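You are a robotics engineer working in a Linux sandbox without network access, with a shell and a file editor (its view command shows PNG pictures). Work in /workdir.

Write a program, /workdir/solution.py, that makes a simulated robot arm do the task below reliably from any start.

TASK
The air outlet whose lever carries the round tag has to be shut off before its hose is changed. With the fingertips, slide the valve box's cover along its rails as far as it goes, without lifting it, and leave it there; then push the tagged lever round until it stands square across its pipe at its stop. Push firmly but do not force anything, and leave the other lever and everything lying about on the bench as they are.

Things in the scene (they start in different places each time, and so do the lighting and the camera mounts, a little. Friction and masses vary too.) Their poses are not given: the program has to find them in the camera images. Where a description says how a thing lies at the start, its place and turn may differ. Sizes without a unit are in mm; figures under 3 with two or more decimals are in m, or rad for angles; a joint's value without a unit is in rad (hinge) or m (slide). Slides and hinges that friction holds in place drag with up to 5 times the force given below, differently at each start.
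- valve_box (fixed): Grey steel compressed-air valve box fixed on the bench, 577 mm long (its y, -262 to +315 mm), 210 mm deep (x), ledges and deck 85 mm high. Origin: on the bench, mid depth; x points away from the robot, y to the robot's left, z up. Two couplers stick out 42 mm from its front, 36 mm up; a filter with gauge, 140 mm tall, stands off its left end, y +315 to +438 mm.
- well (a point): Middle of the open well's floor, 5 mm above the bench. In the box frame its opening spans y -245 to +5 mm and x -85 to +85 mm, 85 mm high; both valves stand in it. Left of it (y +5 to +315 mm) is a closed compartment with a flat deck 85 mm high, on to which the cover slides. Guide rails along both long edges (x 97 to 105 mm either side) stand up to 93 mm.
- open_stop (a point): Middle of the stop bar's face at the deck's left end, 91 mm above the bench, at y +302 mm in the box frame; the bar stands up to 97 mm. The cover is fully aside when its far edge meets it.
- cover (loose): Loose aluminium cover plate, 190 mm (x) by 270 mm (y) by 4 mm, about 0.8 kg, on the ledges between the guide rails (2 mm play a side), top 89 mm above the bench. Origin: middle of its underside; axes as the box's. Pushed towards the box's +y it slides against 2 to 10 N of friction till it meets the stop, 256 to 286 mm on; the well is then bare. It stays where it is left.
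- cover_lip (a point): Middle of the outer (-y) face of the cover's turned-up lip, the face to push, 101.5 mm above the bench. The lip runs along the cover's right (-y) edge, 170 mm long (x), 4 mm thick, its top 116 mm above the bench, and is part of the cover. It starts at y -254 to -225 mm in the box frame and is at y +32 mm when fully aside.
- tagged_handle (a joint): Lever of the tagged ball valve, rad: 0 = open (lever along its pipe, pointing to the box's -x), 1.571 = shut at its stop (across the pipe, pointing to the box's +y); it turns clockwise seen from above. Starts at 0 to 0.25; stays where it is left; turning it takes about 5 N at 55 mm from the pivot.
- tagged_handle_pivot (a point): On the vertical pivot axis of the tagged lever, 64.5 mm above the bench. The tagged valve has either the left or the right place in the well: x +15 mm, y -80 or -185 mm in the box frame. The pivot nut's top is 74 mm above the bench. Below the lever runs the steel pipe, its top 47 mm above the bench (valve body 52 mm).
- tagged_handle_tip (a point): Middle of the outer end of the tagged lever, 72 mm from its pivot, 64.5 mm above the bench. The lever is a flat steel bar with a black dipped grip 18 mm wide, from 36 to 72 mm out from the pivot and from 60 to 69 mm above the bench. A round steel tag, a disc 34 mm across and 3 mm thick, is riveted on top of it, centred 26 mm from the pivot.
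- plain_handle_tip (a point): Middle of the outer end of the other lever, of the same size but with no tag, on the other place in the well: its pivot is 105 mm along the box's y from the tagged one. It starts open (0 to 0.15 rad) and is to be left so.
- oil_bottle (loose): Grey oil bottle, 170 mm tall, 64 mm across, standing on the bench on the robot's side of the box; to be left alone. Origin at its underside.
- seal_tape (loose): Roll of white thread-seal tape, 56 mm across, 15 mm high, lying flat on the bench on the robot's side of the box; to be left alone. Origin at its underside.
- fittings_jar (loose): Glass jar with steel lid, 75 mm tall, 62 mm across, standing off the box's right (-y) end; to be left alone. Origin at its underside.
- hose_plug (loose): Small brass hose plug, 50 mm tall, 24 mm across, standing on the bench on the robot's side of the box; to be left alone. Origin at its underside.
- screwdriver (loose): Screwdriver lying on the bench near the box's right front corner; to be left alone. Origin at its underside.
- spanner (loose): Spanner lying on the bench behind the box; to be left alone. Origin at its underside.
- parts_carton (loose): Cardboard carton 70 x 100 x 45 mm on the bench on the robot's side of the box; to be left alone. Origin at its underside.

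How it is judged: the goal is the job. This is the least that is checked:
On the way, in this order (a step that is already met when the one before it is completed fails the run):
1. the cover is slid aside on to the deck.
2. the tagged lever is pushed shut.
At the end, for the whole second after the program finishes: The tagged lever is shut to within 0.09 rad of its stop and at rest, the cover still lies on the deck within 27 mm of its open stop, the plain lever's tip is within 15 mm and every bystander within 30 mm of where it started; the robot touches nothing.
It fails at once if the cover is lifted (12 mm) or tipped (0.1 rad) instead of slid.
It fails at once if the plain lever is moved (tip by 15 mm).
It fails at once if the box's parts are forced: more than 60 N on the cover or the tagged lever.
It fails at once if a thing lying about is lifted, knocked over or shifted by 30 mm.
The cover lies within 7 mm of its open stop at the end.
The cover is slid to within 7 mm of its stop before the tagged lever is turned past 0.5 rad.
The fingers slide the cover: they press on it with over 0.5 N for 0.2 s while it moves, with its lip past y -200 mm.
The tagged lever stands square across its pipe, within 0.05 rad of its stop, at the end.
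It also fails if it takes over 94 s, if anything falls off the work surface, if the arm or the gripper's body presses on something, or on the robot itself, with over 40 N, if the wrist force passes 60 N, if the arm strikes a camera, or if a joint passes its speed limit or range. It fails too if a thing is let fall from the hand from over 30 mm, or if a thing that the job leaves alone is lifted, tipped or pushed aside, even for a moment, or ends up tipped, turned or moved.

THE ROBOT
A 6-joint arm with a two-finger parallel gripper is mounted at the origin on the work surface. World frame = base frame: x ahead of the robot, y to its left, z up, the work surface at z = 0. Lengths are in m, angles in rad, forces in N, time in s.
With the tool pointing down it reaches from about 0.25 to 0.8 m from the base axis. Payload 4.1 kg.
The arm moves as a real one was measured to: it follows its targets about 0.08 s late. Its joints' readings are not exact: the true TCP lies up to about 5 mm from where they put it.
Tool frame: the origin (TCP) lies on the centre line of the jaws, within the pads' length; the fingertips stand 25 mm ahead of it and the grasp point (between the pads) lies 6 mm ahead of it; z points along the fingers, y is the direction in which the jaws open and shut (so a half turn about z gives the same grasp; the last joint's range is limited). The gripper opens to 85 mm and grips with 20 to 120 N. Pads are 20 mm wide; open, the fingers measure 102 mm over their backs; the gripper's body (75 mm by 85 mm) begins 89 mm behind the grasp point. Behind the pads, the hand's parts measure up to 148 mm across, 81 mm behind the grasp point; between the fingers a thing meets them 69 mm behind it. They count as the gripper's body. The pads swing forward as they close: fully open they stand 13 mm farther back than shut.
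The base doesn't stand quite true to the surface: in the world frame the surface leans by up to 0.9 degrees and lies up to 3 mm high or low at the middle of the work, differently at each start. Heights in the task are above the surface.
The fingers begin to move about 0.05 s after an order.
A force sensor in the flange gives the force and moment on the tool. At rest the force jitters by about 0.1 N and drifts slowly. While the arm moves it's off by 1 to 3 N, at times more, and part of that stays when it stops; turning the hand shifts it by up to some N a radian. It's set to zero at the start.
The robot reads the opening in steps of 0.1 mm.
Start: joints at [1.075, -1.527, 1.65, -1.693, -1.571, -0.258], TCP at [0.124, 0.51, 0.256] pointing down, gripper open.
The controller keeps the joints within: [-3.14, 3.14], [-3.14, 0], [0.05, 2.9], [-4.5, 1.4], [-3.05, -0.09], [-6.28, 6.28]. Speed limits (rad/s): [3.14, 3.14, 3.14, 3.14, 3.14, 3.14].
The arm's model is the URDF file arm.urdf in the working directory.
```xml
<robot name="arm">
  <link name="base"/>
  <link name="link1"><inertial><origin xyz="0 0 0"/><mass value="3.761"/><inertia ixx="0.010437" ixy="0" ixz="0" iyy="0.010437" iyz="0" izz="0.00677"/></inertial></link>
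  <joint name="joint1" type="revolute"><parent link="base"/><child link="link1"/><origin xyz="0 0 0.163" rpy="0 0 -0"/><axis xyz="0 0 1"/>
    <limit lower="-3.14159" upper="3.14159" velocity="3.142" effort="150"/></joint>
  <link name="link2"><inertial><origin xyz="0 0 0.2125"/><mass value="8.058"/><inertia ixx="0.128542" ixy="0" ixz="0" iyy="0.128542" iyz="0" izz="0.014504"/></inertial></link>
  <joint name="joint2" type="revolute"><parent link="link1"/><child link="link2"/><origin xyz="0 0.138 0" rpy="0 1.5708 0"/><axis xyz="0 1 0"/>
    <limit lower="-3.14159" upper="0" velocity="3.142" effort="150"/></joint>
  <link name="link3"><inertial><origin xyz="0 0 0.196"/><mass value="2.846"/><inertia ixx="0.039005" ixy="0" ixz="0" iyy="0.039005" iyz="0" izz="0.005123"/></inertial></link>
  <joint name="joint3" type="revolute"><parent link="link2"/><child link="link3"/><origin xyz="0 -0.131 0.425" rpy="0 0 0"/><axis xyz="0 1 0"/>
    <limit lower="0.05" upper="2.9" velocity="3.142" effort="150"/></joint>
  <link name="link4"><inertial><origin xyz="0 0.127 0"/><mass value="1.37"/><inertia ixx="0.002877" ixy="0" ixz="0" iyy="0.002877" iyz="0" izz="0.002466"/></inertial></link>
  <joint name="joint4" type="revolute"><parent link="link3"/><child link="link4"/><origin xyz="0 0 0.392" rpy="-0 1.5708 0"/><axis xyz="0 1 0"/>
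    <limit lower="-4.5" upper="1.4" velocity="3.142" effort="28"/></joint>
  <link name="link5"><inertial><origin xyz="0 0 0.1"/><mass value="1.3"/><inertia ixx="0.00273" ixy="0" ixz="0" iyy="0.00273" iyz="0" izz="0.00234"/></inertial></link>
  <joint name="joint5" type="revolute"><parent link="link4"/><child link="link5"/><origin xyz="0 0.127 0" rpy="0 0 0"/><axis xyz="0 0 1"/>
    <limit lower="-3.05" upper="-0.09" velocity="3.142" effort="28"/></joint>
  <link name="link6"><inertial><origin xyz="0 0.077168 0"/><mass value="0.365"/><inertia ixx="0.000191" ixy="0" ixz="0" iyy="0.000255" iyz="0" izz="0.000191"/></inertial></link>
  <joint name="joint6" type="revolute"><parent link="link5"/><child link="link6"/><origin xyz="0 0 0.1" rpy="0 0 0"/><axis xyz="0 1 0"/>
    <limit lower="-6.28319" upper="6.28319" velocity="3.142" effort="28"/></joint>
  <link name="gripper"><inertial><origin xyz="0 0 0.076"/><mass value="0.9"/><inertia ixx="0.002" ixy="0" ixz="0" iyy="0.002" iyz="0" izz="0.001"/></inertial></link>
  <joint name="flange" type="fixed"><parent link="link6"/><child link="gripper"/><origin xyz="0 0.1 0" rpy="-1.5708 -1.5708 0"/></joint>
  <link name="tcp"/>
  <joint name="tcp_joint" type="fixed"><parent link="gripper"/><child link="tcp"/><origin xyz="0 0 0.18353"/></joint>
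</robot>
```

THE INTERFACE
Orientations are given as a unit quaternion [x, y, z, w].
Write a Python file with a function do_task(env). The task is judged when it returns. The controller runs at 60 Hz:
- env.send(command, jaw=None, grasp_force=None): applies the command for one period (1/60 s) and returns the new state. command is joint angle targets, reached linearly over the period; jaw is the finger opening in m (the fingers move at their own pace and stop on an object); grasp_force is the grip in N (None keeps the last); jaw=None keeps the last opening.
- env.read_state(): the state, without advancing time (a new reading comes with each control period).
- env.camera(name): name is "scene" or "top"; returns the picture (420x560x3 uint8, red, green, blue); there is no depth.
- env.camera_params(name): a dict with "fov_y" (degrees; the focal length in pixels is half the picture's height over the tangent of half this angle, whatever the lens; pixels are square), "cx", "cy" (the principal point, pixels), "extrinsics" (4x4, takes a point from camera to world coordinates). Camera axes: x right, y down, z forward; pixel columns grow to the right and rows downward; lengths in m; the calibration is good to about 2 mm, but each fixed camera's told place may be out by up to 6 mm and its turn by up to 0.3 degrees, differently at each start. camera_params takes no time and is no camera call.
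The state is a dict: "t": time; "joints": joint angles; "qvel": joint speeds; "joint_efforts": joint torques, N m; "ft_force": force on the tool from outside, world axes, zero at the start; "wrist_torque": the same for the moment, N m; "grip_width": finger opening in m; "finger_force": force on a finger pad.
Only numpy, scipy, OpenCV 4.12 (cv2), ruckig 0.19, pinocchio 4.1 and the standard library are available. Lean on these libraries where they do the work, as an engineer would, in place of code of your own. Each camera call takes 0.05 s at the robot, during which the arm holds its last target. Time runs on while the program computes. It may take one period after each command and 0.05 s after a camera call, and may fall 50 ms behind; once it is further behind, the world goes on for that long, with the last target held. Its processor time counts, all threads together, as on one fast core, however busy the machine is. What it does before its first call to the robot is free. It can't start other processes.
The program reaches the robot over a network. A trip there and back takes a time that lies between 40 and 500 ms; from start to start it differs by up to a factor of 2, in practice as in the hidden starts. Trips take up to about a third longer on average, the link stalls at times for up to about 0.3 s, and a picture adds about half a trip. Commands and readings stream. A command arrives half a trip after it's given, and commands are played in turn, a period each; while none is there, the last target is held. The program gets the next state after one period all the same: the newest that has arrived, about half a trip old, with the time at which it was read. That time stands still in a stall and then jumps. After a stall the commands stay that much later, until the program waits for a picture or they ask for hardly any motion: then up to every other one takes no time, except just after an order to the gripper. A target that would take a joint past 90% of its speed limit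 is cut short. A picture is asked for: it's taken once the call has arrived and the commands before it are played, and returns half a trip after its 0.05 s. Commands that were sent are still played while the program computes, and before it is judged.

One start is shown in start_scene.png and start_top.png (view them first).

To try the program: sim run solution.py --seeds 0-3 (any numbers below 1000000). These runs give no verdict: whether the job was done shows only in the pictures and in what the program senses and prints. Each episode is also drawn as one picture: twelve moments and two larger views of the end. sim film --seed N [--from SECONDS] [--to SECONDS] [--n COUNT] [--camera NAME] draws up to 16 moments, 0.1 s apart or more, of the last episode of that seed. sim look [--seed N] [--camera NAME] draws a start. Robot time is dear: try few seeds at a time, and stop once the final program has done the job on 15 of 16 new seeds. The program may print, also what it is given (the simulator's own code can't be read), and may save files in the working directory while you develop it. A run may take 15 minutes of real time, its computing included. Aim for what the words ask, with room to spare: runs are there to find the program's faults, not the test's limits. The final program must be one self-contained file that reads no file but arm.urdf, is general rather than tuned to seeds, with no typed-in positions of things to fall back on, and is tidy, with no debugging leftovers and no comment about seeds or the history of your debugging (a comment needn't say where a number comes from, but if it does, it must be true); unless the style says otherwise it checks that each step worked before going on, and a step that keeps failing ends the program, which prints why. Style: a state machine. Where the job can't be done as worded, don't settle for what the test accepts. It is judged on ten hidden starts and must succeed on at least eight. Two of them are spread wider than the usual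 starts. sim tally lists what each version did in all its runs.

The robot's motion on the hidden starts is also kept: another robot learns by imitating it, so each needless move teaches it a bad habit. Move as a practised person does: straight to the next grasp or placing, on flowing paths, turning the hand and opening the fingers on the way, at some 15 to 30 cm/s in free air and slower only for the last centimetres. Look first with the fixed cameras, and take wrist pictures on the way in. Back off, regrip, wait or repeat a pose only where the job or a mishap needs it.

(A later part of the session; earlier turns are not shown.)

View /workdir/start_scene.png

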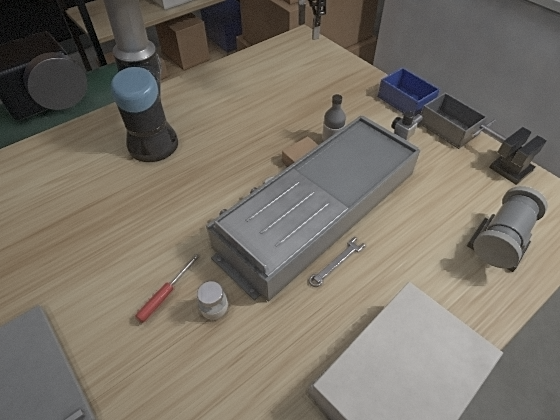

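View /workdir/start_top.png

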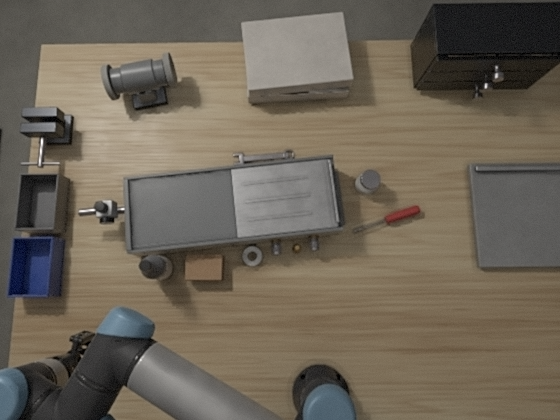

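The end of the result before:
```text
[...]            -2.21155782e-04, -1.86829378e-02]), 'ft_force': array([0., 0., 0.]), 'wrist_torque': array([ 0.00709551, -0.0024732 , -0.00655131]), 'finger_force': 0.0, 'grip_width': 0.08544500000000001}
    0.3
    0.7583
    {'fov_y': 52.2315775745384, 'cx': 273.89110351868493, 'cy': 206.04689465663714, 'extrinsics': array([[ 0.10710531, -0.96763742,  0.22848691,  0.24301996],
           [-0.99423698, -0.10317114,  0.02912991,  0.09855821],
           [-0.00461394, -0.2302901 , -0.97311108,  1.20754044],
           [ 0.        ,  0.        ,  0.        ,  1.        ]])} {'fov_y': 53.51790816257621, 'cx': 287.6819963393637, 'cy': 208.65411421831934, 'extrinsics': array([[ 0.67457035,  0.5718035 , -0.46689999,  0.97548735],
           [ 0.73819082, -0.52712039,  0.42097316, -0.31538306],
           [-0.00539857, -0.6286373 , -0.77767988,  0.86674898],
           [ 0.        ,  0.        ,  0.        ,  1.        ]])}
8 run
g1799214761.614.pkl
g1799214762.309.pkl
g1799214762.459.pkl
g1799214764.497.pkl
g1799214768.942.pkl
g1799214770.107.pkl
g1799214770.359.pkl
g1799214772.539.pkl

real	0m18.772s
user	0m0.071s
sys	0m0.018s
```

```bash
cd /workdir; cat > ren.py <<'E'
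import pickle,glob,os
xs={0.2711:0,0.2677:1,0.2604:2,0.2595:3,0.2658:4,0.2645:5,0.3041:6,0.2430:7}
for f in glob.glob('data/g*'):
    d=pickle.load(open(f,'rb')); os.rename(f,'data/s%d.pkl'%xs[round(d['top_p']['extrinsics'][0,3],4)])
E
python ren.py; python -c "
import cv2,numpy as np,pickle
d=pickle.load(open('data/s4.pkl','rb'))
a=cv2.resize(d['top'][110:290,120:450,::-1],None,fx=5,fy=5,interpolation=cv2.INTER_CUBIC)
b=cv2.resize(d['scene'][80:340,150:480,::-1],None,fx=5,fy=5,interpolation=cv2.INTER_CUBIC)
cv2.imwrite('a.png',a);cv2.imwrite('b.png',b)
"
```

View /workdir/a.png

View /workdir/b.png

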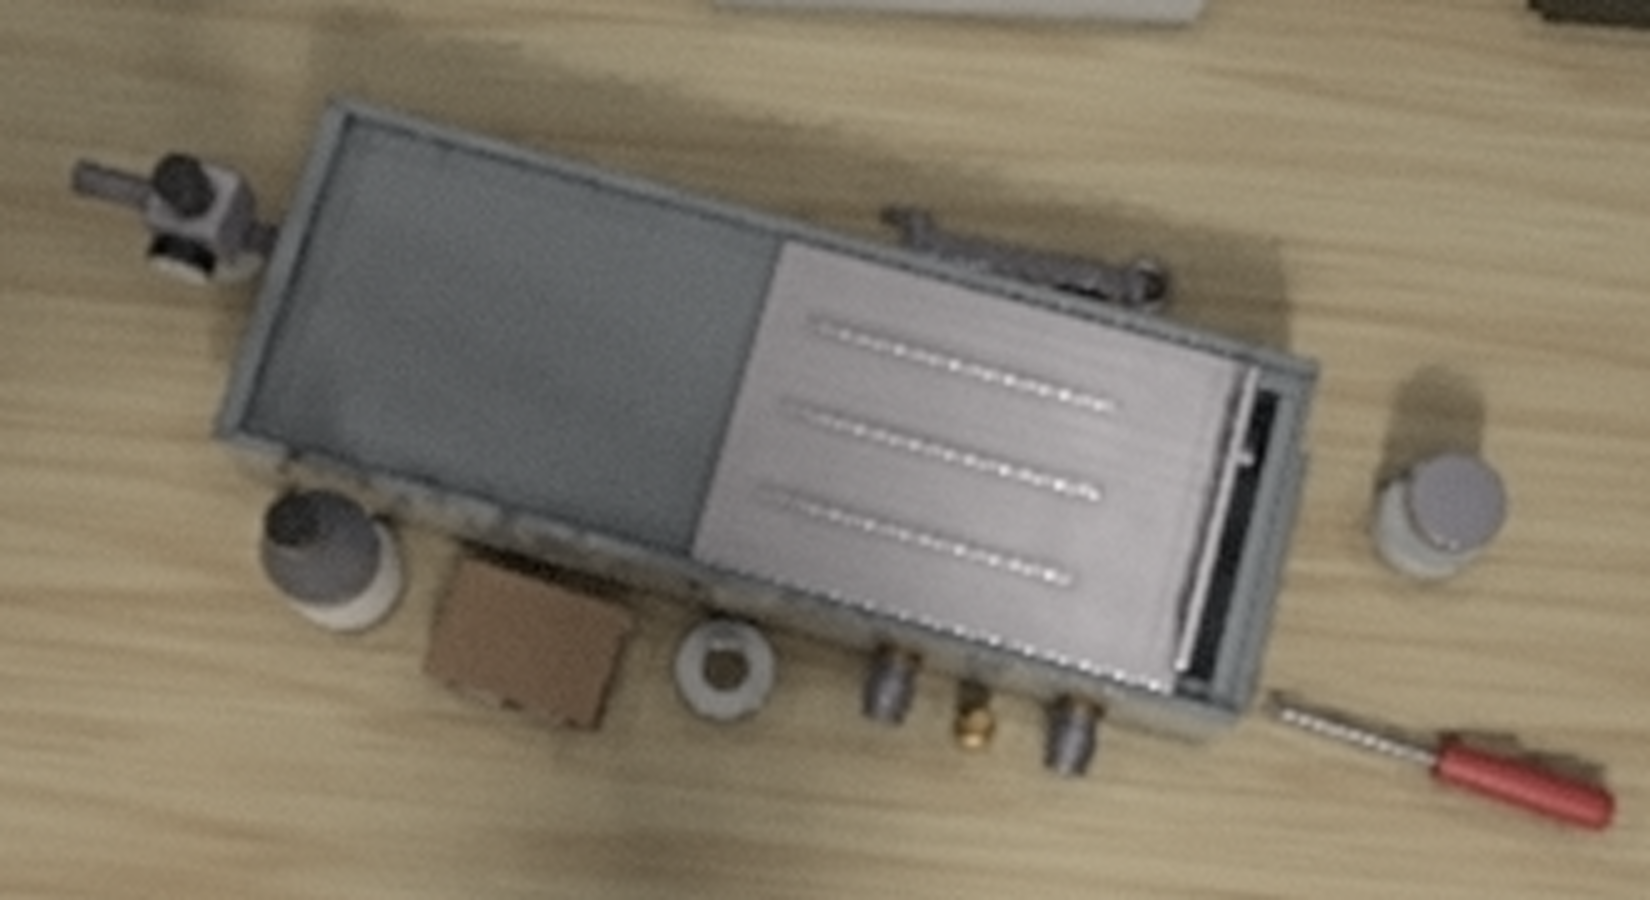

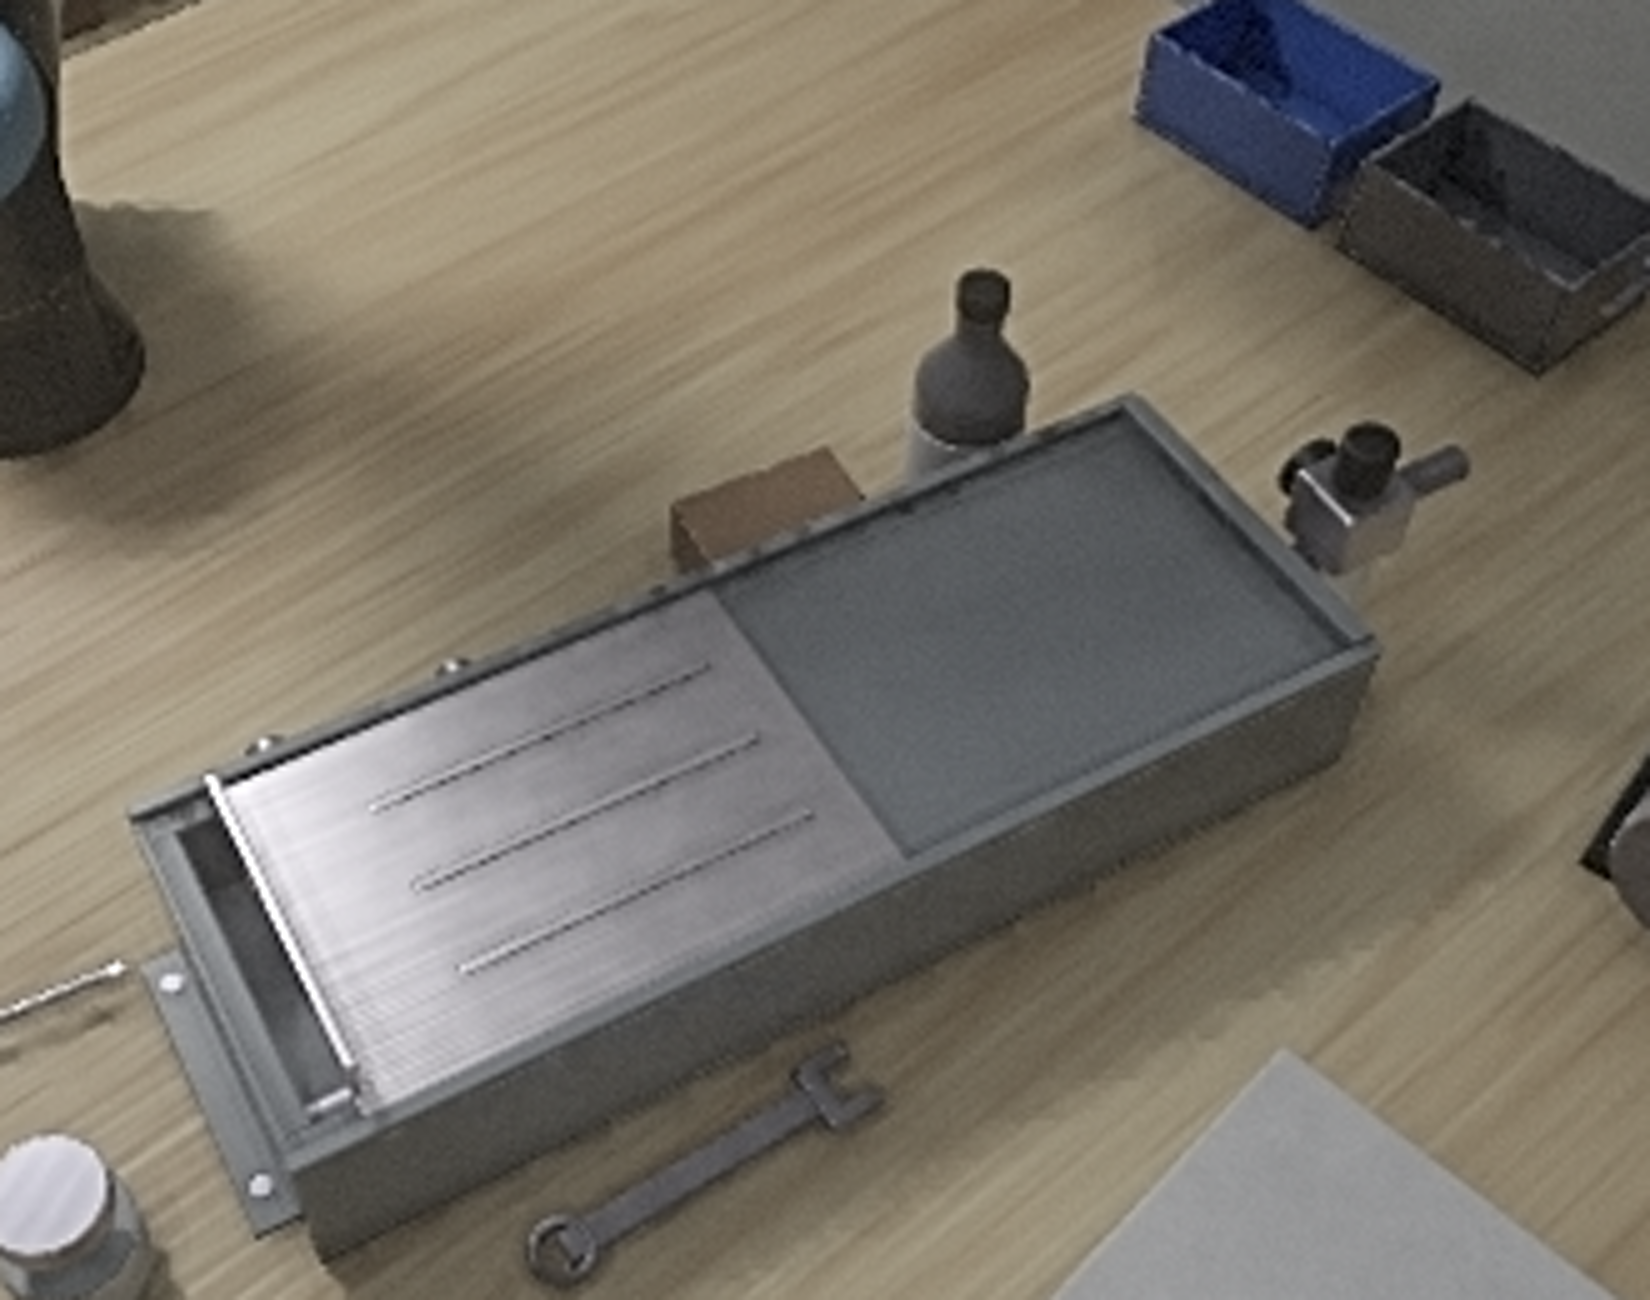

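```bash
cd /workdir; cat > p0.py <<'E'
import cv2,numpy as np,pickle,time
class View:
    def __init__(s,img,p):
        s.img=img; s.f=img.shape[0]/2/np.tan(np.radians(p['fov_y'])/2); s.c=np.array([p['cx'],p['cy']]); s.T=np.array(p['extrinsics'])
    def project(s,P):
        q=(P-s.T[:3,3])@s.T[:3,:3]
        return q[...,:2]/q[...,2:]*s.f+s.c
    def sample(s,P,im=None,it=cv2.INTER_LINEAR):
        uv=s.project(P).astype(np.float32)
        return cv2.remap(s.img if im is None else im,uv[...,0],uv[...,1],it)
def w(pose,P):
    c,s=np.cos(pose[2]),np.sin(pose[2])
    return P@np.array([[c,s,0],[-s,c,0],[0,0,1]])+[pose[0],pose[1],0]
def grid(xs,ys,z):
    X,Y=np.meshgrid(xs,ys,indexing='ij'); return np.stack([X,Y,np.full_like(X,z)],-1)
def coarse(v):
    st=.005; xs=np.arange(.15,.95,st); ys=np.arange(-.6,.7,st)
    im=cv2.GaussianBlur(v.img.astype(np.float32),(0,0),1)
    warm=(im[...,0]-im[...,2])/(im[...,0]+im[...,2]+10)
    m=v.sample(grid(xs,ys,.09),warm)
    wood=np.percentile(m,65); g=np.clip(1-m/wood,0,.8).astype(np.float32)
    best=(-1,)
    k=grid(np.arange(-45,46)*st,np.arange(-72,73)*st,0)
    for a in np.arange(-.7,.71,.035):
        b=w((0,0,-a),k); d=np.maximum(abs(b[...,0])-.105,abs(b[...,1])-.2885)
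        i=(d<0); o=(d>0)&(d<.03)
        t=(i/i.sum()-o/o.sum()).astype(np.float32)
        r=cv2.matchTemplate(g,t,cv2.TM_CCORR); _,s,_,l=cv2.minMaxLoc(r)
        if s>best[0]: best=(s,xs[l[1]+45],ys[l[0]+72],a)
    p=w(best[1:],np.array([0,-.0265,0]))
    return np.array([p[0],p[1],best[3]]),best[0]
def load(i):
    d=pickle.load(open(f'data/s{i}.pkl','rb')); return [View(d[n],d[n+'_p']) for n in('top','scene')]
if __name__=='__main__':
    rows=[]
    for i in range(8):
        vs=load(i); t=time.time(); p,s=coarse(vs[0]); print(i,p,s,time.time()-t)
        G=w(p,grid(np.arange(.14,-.14,-.001),np.arange(.36,-.31,-.001),.093))
        r=[]
        for v in vs:
            a=v.sample(G,it=cv2.INTER_CUBIC)[...,::-1].copy(); a=cv2.convertScaleAbs(a,alpha=1.4)
            for x in(45,622):
                for y in (35,245): cv2.drawMarker(a,(x,y),(0,0,255),0,14)
            r.append(a)
        rows.append(np.hstack(r))
    cv2.imwrite('a.png',np.vstack(rows[:4]));cv2.imwrite('b.png',np.vstack(rows[4:]))
E
python p0.py
```

View /workdir/a.png

View /workdir/b.png

```text
0 [ 0.54447581  0.13408218 -0.21      ] 0.5592189431190491 0.1472029685974121
1 [0.49052419 0.21408218 0.21      ] 0.6047066450119019 0.10252261161804199
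2 [ 0.55538613  0.09890475 -0.175     ] 0.5782089829444885 0.09586501121520996
3 [0.52092731 0.08351623 0.035     ] 0.59312903881073 0.10775995254516602
4 [ 0.55038613  0.10890475 -0.175     ] 0.5514201521873474 0.10880637168884277
5 [ 0.58722261  0.11864595 -0.105     ] 0.5668550133705139 0.09462332725524902
6 [ 0.52314651  0.0985649  -0.07      ] 0.55025315284729 0.11800575256347656
7 [ 0.50222261  0.27364595 -0.105     ] 0.5267030000686646 0.09653711318969727
```

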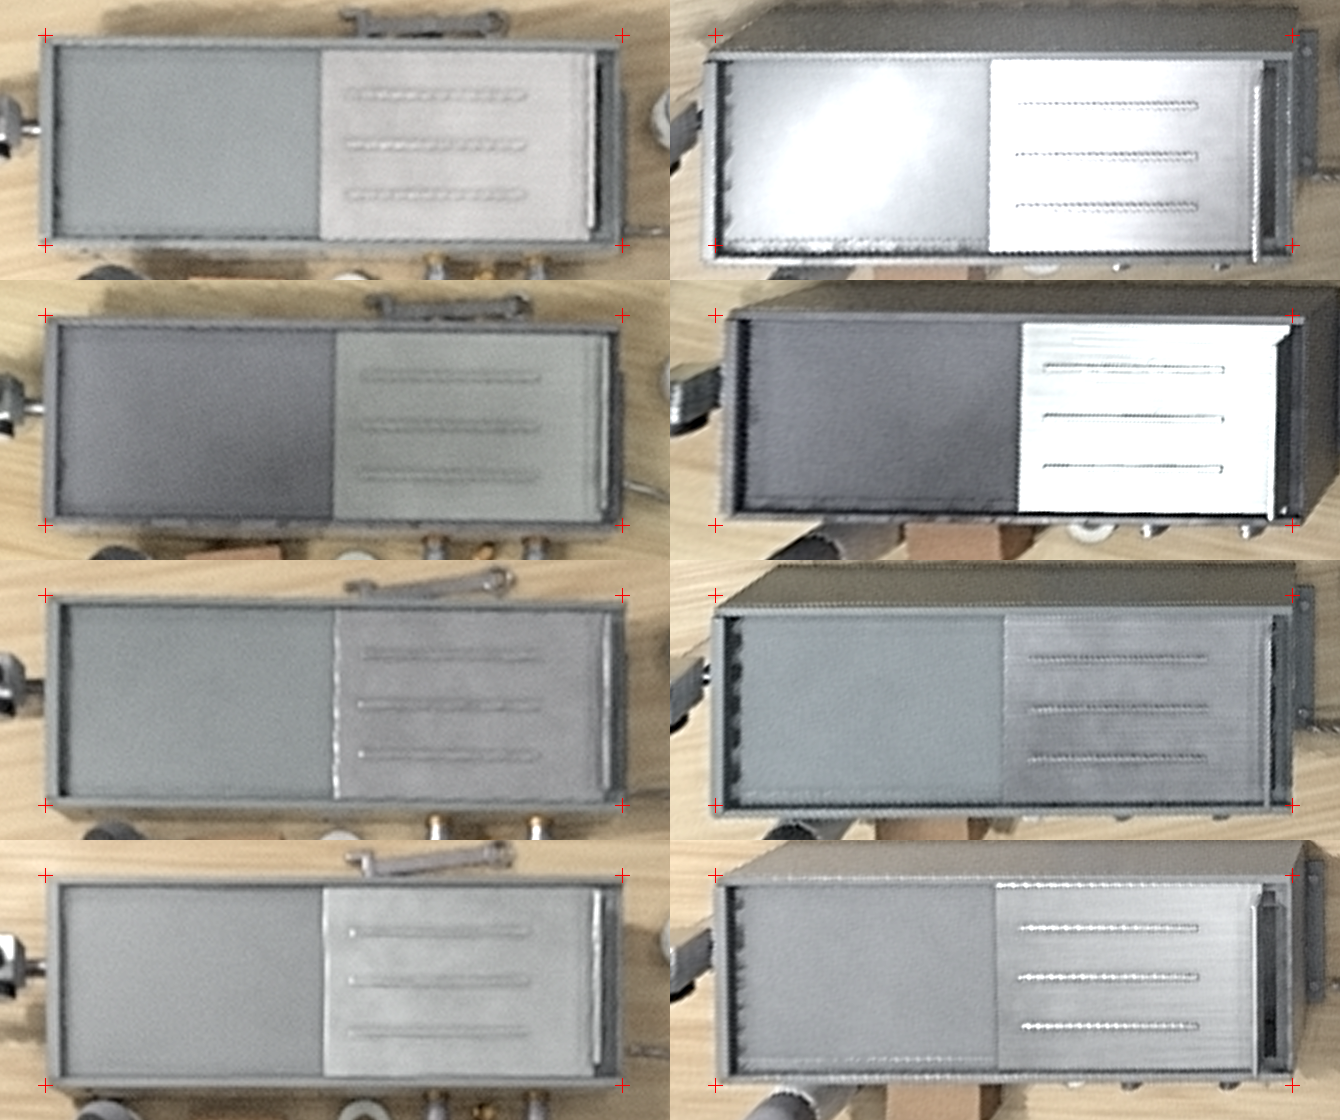

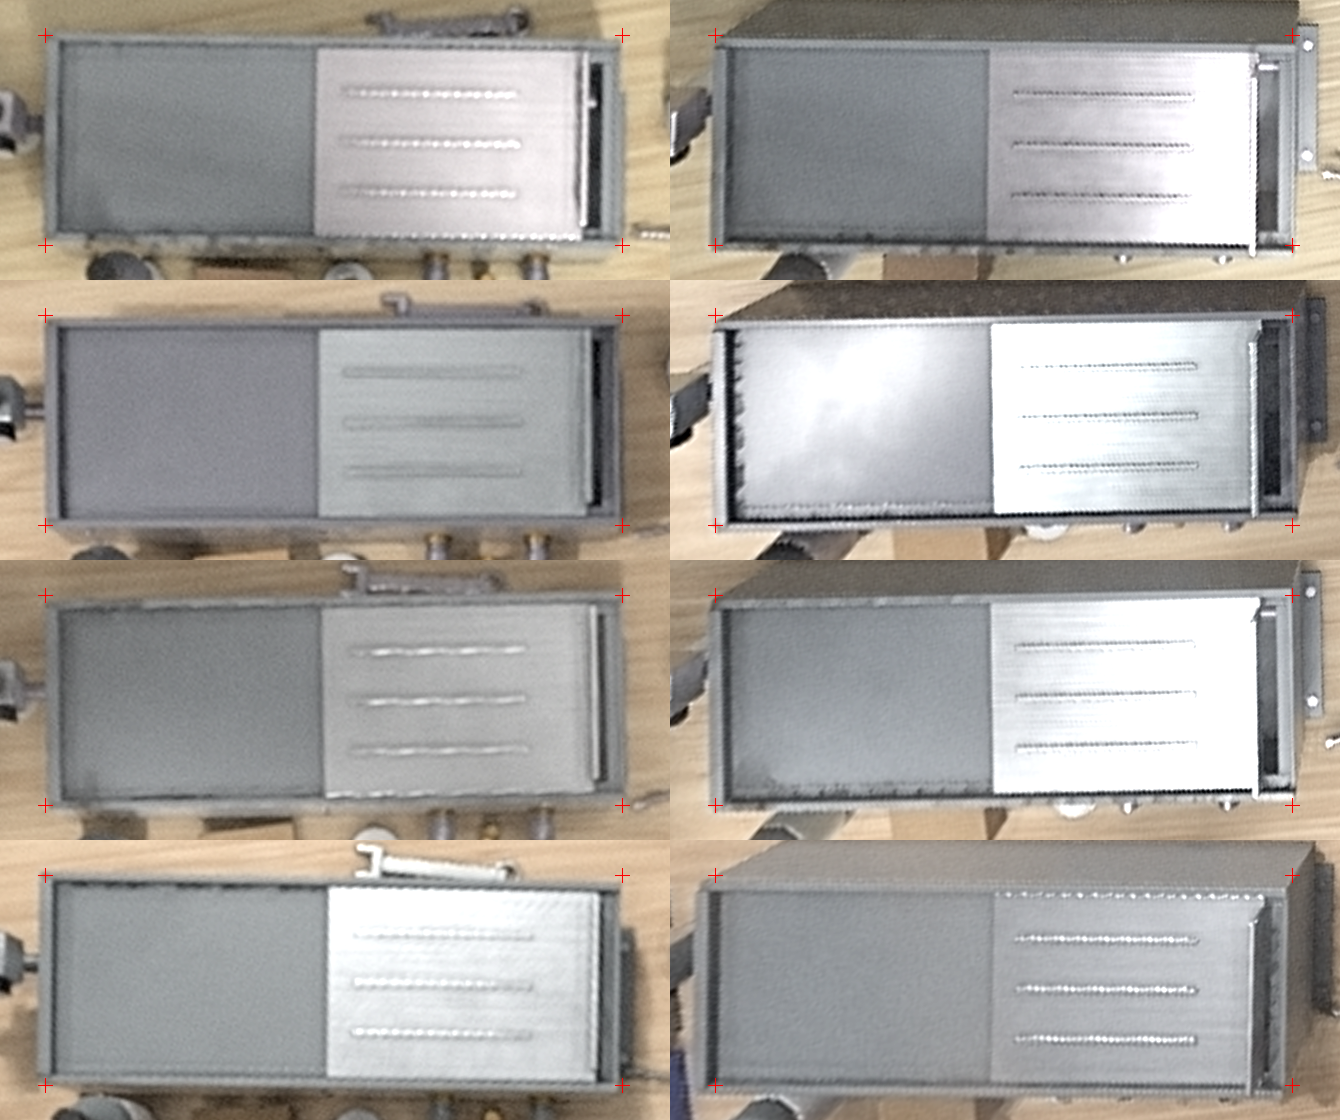

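```bash
cd /workdir; cat > p1.py <<'E'
from p0 import *
from scipy.ndimage import gaussian_filter1d, map_coordinates
def feats(v):
    im=v.img.astype(np.float32)+8
    return np.dstack([np.log(im.mean(2)),np.log(im[...,0]/im[...,2])])
OFF=np.arange(-45,46)*.001
def edge(v,F,pose,axis,at,z,lo,hi,out=0,off=OFF):
    n=max(1,round((hi-lo)/.04)); al=np.linspace(lo,hi,n*12)
    G=grid(at+off,al,z) if axis==0 else grid(al,at+off,z).swapaxes(0,1)
    s=v.sample(w(pose,G),F,cv2.INTER_CUBIC).reshape(len(off),n,12,2).mean(2)
    g=gaussian_filter1d(s,1.2,axis=0,order=1)
    r=np.tanh(abs(g[...,0])/.06)
    if out: r=.5*r+2*np.tanh(np.maximum(out*g[...,1],0)/.05)
    return r,al.reshape(n,12).mean(1)
def fine(v,pose):
    F=feats(v)
    for it in range(2):
        cam=w((0,0,-pose[2]),v.T[:3,3]-[pose[0],pose[1],0]); far=-np.sign(cam[0])
        E=[edge(v,F,pose,0,far*.105,.093,-.25,.305,far),edge(v,F,pose,0,far*.097,.093,-.25,.295),edge(v,F,pose,0,far*.097,.085,.06,.295),
           edge(v,F,pose,0,-far*.105,.093,-.25,.305),edge(v,F,pose,0,-far*.097,.093,-.25,.295)]
        r=np.hstack([e[0] for e in E]); y=np.hstack([e[1] for e in E])
        D,A=np.meshgrid(np.arange(-.028,.028,.0005),np.arange(-.05,.05,.002),indexing='ij')
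        idx=np.clip(np.rint((D[...,None]-A[...,None]*y-OFF[0])/.001).astype(int),0,len(OFF)-1)
        S=r[idx,np.arange(len(y))].mean(-1); k=np.unravel_index(S.argmax(),S.shape)
        pose=np.append(w(pose,np.array([D[k],0,0]))[:2],pose[2]+A[k])
        E=[edge(v,F,pose,1,.315,.097,-.1,.1,1),edge(v,F,pose,1,.302,.097,-.09,.09),edge(v,F,pose,1,.302,.085,-.09,.09),edge(v,F,pose,1,-.262,.089,-.1,.1,-1 if cam[1]>-.262 else 0)]
        r=np.hstack([e[0] for e in E]).mean(1); r[abs(OFF)>.028]=0
        pose=np.append(w(pose,np.array([0,OFF[r.argmax()],0]))[:2],pose[2])
    return pose,S.max(),r.max()
if __name__=='__main__':
    rows=[]
    for i in range(8):
        vs=load(i); p0,s=coarse(vs[0]); r=[];ps=[]
        for v in vs:
            t=time.time();p,s1,s2=fine(v,p0); ps.append(p)
            G=w(p,grid(np.arange(.14,-.14,-.001),np.arange(.36,-.31,-.001),.093))
            a=v.sample(G,it=cv2.INTER_CUBIC)[...,::-1].copy(); a=cv2.convertScaleAbs(a,alpha=1.3)
            for x in(45,622):
                for y in (35,245): cv2.drawMarker(a,(x,y),(0,0,255),0,14)
            r.append(a); print(i,p.round(4),round(s1,2),round(s2,2),round(time.time()-t,3))
        print('   diff',((ps[1]-ps[0])*1000).round(1))
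        rows.append(np.hstack(r))
    cv2.imwrite('a.png',np.vstack(rows[:4]));cv2.imwrite('b.png',np.vstack(rows[4:]))
E
python p1.py
```

View /workdir/a.png

View /workdir/b.png

```text
0 [ 0.5427  0.1375 -0.216 ] 0.71 0.9 0.107
0 [ 0.5283  0.1447 -0.208 ] 0.83 0.7 0.107
   diff [-14.4   7.1   8. ]
1 [0.4871 0.2134 0.2   ] 0.69 1.02 0.1
1 [0.4945 0.2047 0.204 ] 0.93 0.73 0.082
   diff [ 7.4 -8.7  4. ]
2 [ 0.5518  0.0985 -0.185 ] 0.64 0.95 0.096
2 [ 0.5442  0.1019 -0.171 ] 0.87 0.75 0.091
   diff [-7.5  3.4 14. ]
3 [0.5205 0.0825 0.041 ] 0.72 0.98 0.107
3 [0.5224 0.0836 0.035 ] 0.69 0.78 0.092
   diff [ 2.   1.1 -6. ]
4 [ 0.5497  0.108  -0.189 ] 0.69 0.9 0.098
4 [ 0.5423  0.1093 -0.189 ] 0.79 0.77 0.087
   diff [-7.4  1.3  0. ]
5 [ 0.5853  0.1198 -0.099 ] 0.59 1.06 0.093
5 [ 0.5861  0.1168 -0.085 ] 0.94 0.82 0.095
   diff [ 0.7 -3.1 14. ]
6 [ 0.5236  0.0985 -0.056 ] 0.67 0.79 0.088
6 [ 0.5238  0.1015 -0.052 ] 0.87 0.75 0.093
   diff [0.1 3.  4. ]
7 [ 0.4993  0.278  -0.123 ] 0.76 0.88 0.096
7 [ 0.4936  0.2906 -0.115 ] 0.65 0.65 0.09
   diff [-5.6 12.7  8. ]
```

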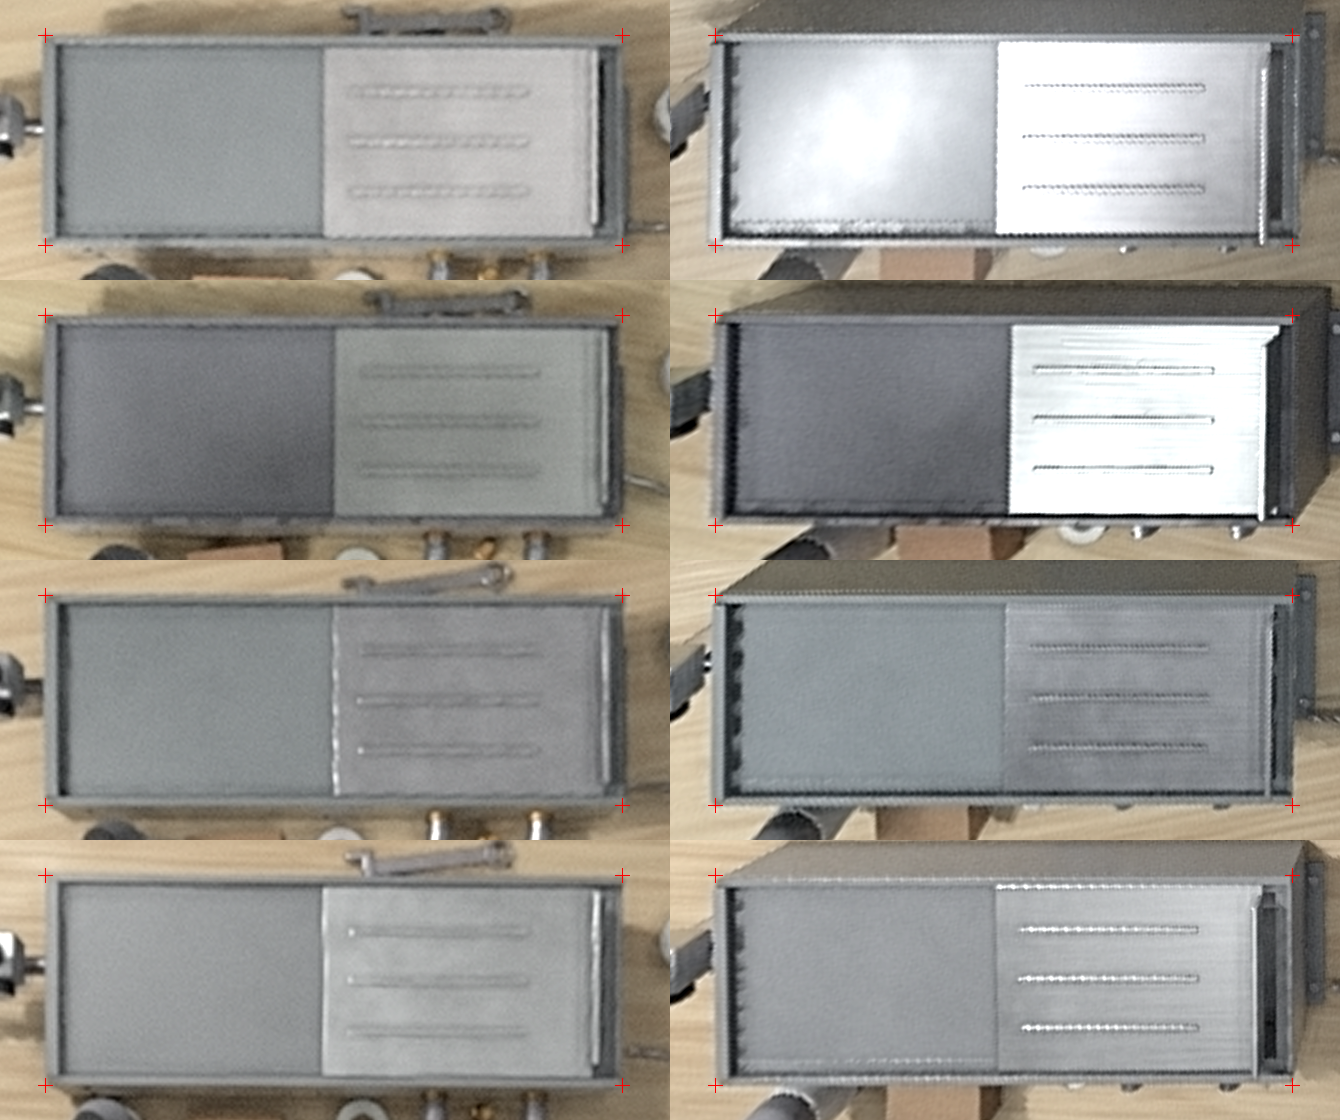

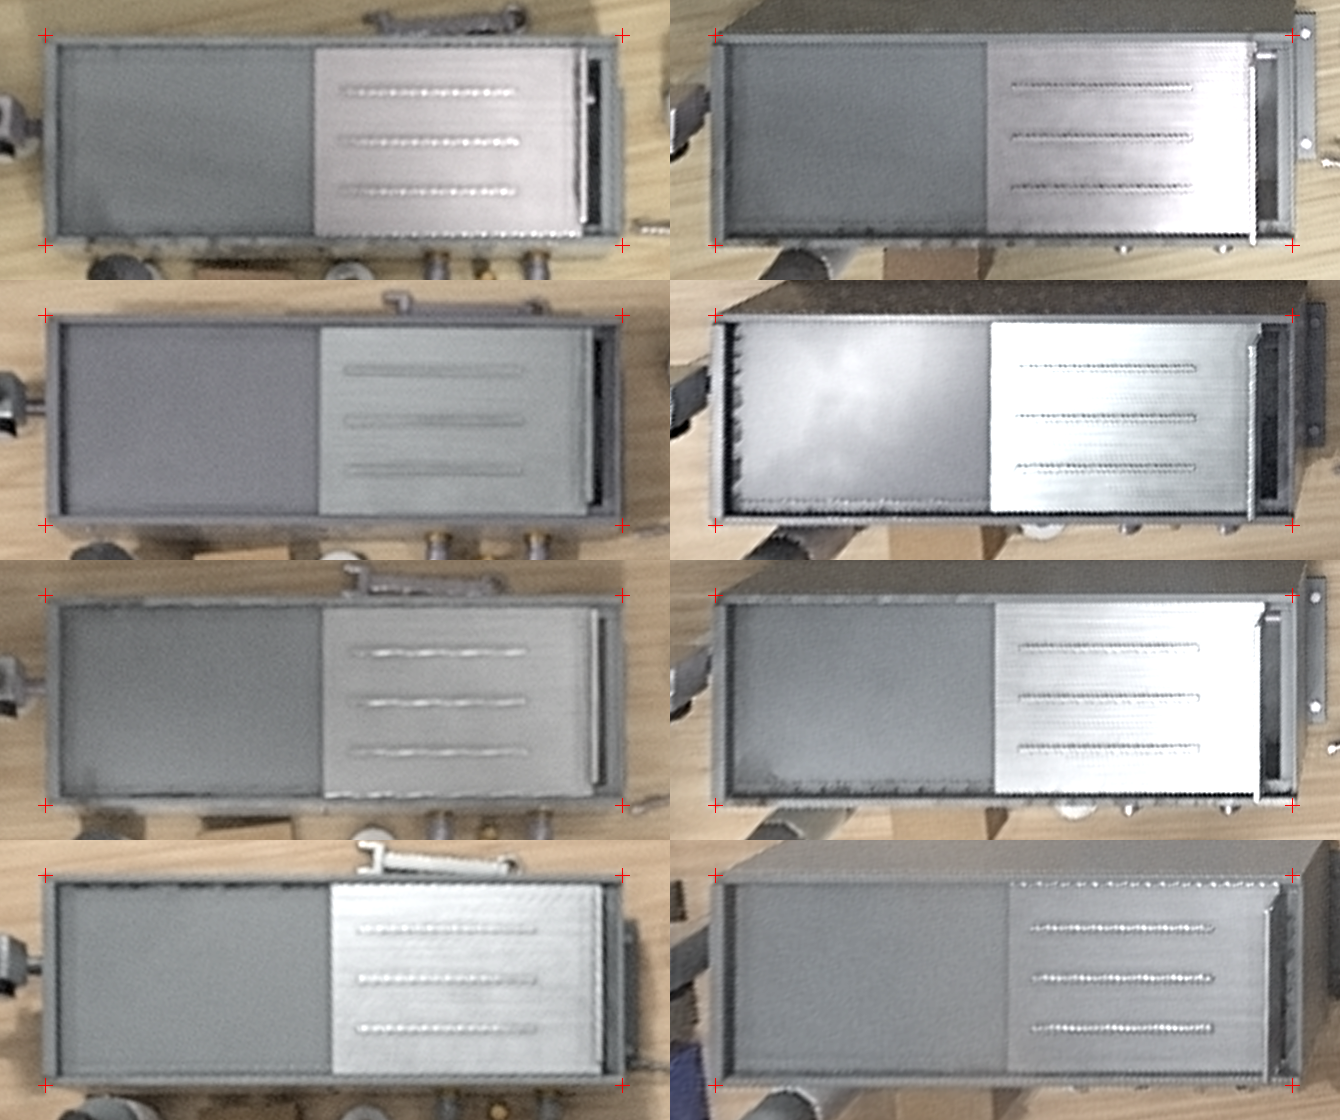

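```bash
cd /workdir; cat > exp1_body.py <<'E'
import pinocchio as pin, ruckig
from scipy.interpolate import BSpline
from scipy.spatial.transform import Rotation
DT=1/60
class Arm:
    def __init__(s,env):
        s.env=env; s.m=pin.buildModelFromUrdf('arm.urdf'); s.d=s.m.createData(); s.f=s.m.getFrameId('tcp')
        s.st=env.read_state(); s.q=np.array(s.st['joints']); s.log=[]; s.p,R=s.fk(s.q); s.yaw=np.arctan2(R[1,1],R[0,1]); s.tag=0
    def fk(s,q):
        pin.framesForwardKinematics(s.m,s.d,np.array(q)); M=s.d.oMf[s.f]
        return M.translation+M.rotation[:,2]*.025,M.rotation.copy()
    def step(s,p,yaw):
        c,n=np.cos(yaw),np.sin(yaw); R=np.array([[-n,c,0],[c,n,0],[0,0,-1.]])
        for _ in range(3):
            J=pin.computeFrameJacobian(s.m,s.d,s.q,s.f,pin.LOCAL_WORLD_ALIGNED); M=pin.updateFramePlacement(s.m,s.d,s.f)
            pin.framesForwardKinematics(s.m,s.d,s.q); M=s.d.oMf[s.f]
            s.q=s.q+np.linalg.solve(J,np.r_[p+[0,0,.025]-M.translation,pin.log3(R@M.rotation.T)])
        s.p=np.array(p); s.yaw=yaw; s.st=s.env.send(s.q,jaw=0,grasp_force=60); s.obs=s.fk(s.st['joints'])[0]
        s.log.append(np.r_[s.tag,s.st['t'],s.p,s.obs,s.st['ft_force'],s.st['wrist_torque'],s.st['grip_width']])
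    def go(s,pts,v,yaw=None,a=.5,vend=0):
        P=np.array([s.p]+list(pts)); k=min(3,len(P)-1)
        C=BSpline(np.r_[[0]*k,np.linspace(0,1,len(P)-k+1),[1]*k],P,k)(np.linspace(0,1,400))
        L=np.r_[0,np.cumsum(np.linalg.norm(np.diff(C,axis=0),axis=1))]; y0=s.yaw; y1=y0 if yaw is None else yaw
        i=ruckig.InputParameter(1); i.target_position=[L[-1]]; i.max_velocity=[v]; i.max_acceleration=[a]; i.max_jerk=[4.]
        tr=ruckig.Trajectory(1); ruckig.Ruckig(1).calculate(i,tr)
        for t in np.arange(DT,tr.duration+DT,DT):
            l=tr.at_time(t)[0][0]; u=l/L[-1]
            s.step(np.array([np.interp(l,L,C[:,j]) for j in range(3)]),y0+(y1-y0)*u*u*(3-2*u))
def do_task(env):
    D={}
    def shot(n,k):
        D[k]=(env.camera(n),env.camera_params(n)); return View(*D[k])
    vs=[shot(n,n+'0') for n in('top','scene')]
    p0,_=coarse(vs[0]); ps=[fine(v,p0)[0] for v in vs]; pose=ps[0]*.55+ps[1]*.45; D['poses']=ps; D['pose']=pose
    A=Arm(env); B=lambda *p:w(pose,np.array(p)); ey=B(0,1,0)-B(0,0,0)
    yaw=pose[2]+np.pi*round((A.yaw-pose[2])/np.pi); print(A.yaw,yaw,A.p)
    A.go([B(0,-.1,.25),B(0,-.285,.2),B(0,-.285,.102)],.3,yaw)
    A.tag=1;A.go([B(0,-.22,.102)],.04)
    A.tag=2;A.go([B(0,.003,.102)],.12)
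    A.tag=3
    for _ in range(40):A.step(A.p,yaw)
    for _ in range(1200):
        if -A.st['ft_force']@ey>20:break
        A.step(A.p+ey*DT*(.003 if (A.p-A.obs)@ey<.004 else 0),yaw)
    A.tag=4
    for _ in range(50):A.step(A.p,yaw)
    A.tag=5;A.go([A.p-ey*.01],.05)
    shot('scene','scene1');shot('top','top1')
    D['log']=np.array(A.log); D['q']=A.q
    pickle.dump(D,open('data/e1_%.4f.pkl'%D['top0'][1]['extrinsics'][0,3],'wb'))
E
(sed '/^if __name__/,$d' p0.py; sed '/^if __name__/,$d;/^from p0/d' p1.py; cat exp1_body.py) > exp1.py; sim run exp1.py --seeds 0-1; ls data pics
```

```text
seed 0: ran (18.75 s, 0.08 s of it while the program computed)
  peaks (forces smoothed over 0.04 s; joint_speed as a share of its limit): {'wrist_N': 30.41, 'joint_speed': 0.24}
  printed:
    -0.23779665434344044 -0.21239999999999942 [0.12366734 0.51021124 0.23114848]
seed 1: ran (18.72 s, 0.08 s of it while the program computed)
  peaks (forces smoothed over 0.04 s; joint_speed as a share of its limit): {'wrist_N': 28.63, 'joint_speed': 0.3}
  printed:
    -0.23779665411431763 0.20180000000000098 [0.12366695 0.51021052 0.23115458]
seed 0 drawn, picture: /workdir/pics/film_10_0.png
seed 1 drawn, picture: /workdir/pics/film_10_1.png
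2 run
data:
e1_0.2677.pkl
e1_0.2711.pkl
s0.pkl
s1.pkl
s2.pkl
s3.pkl
s4.pkl
s5.pkl
s6.pkl
s7.pkl

pics:
film_10_0.png
film_10_1.png
look_1.png
look_2.png
look_3.png
look_4.png
look_5.png
look_6.png
look_7.png
```

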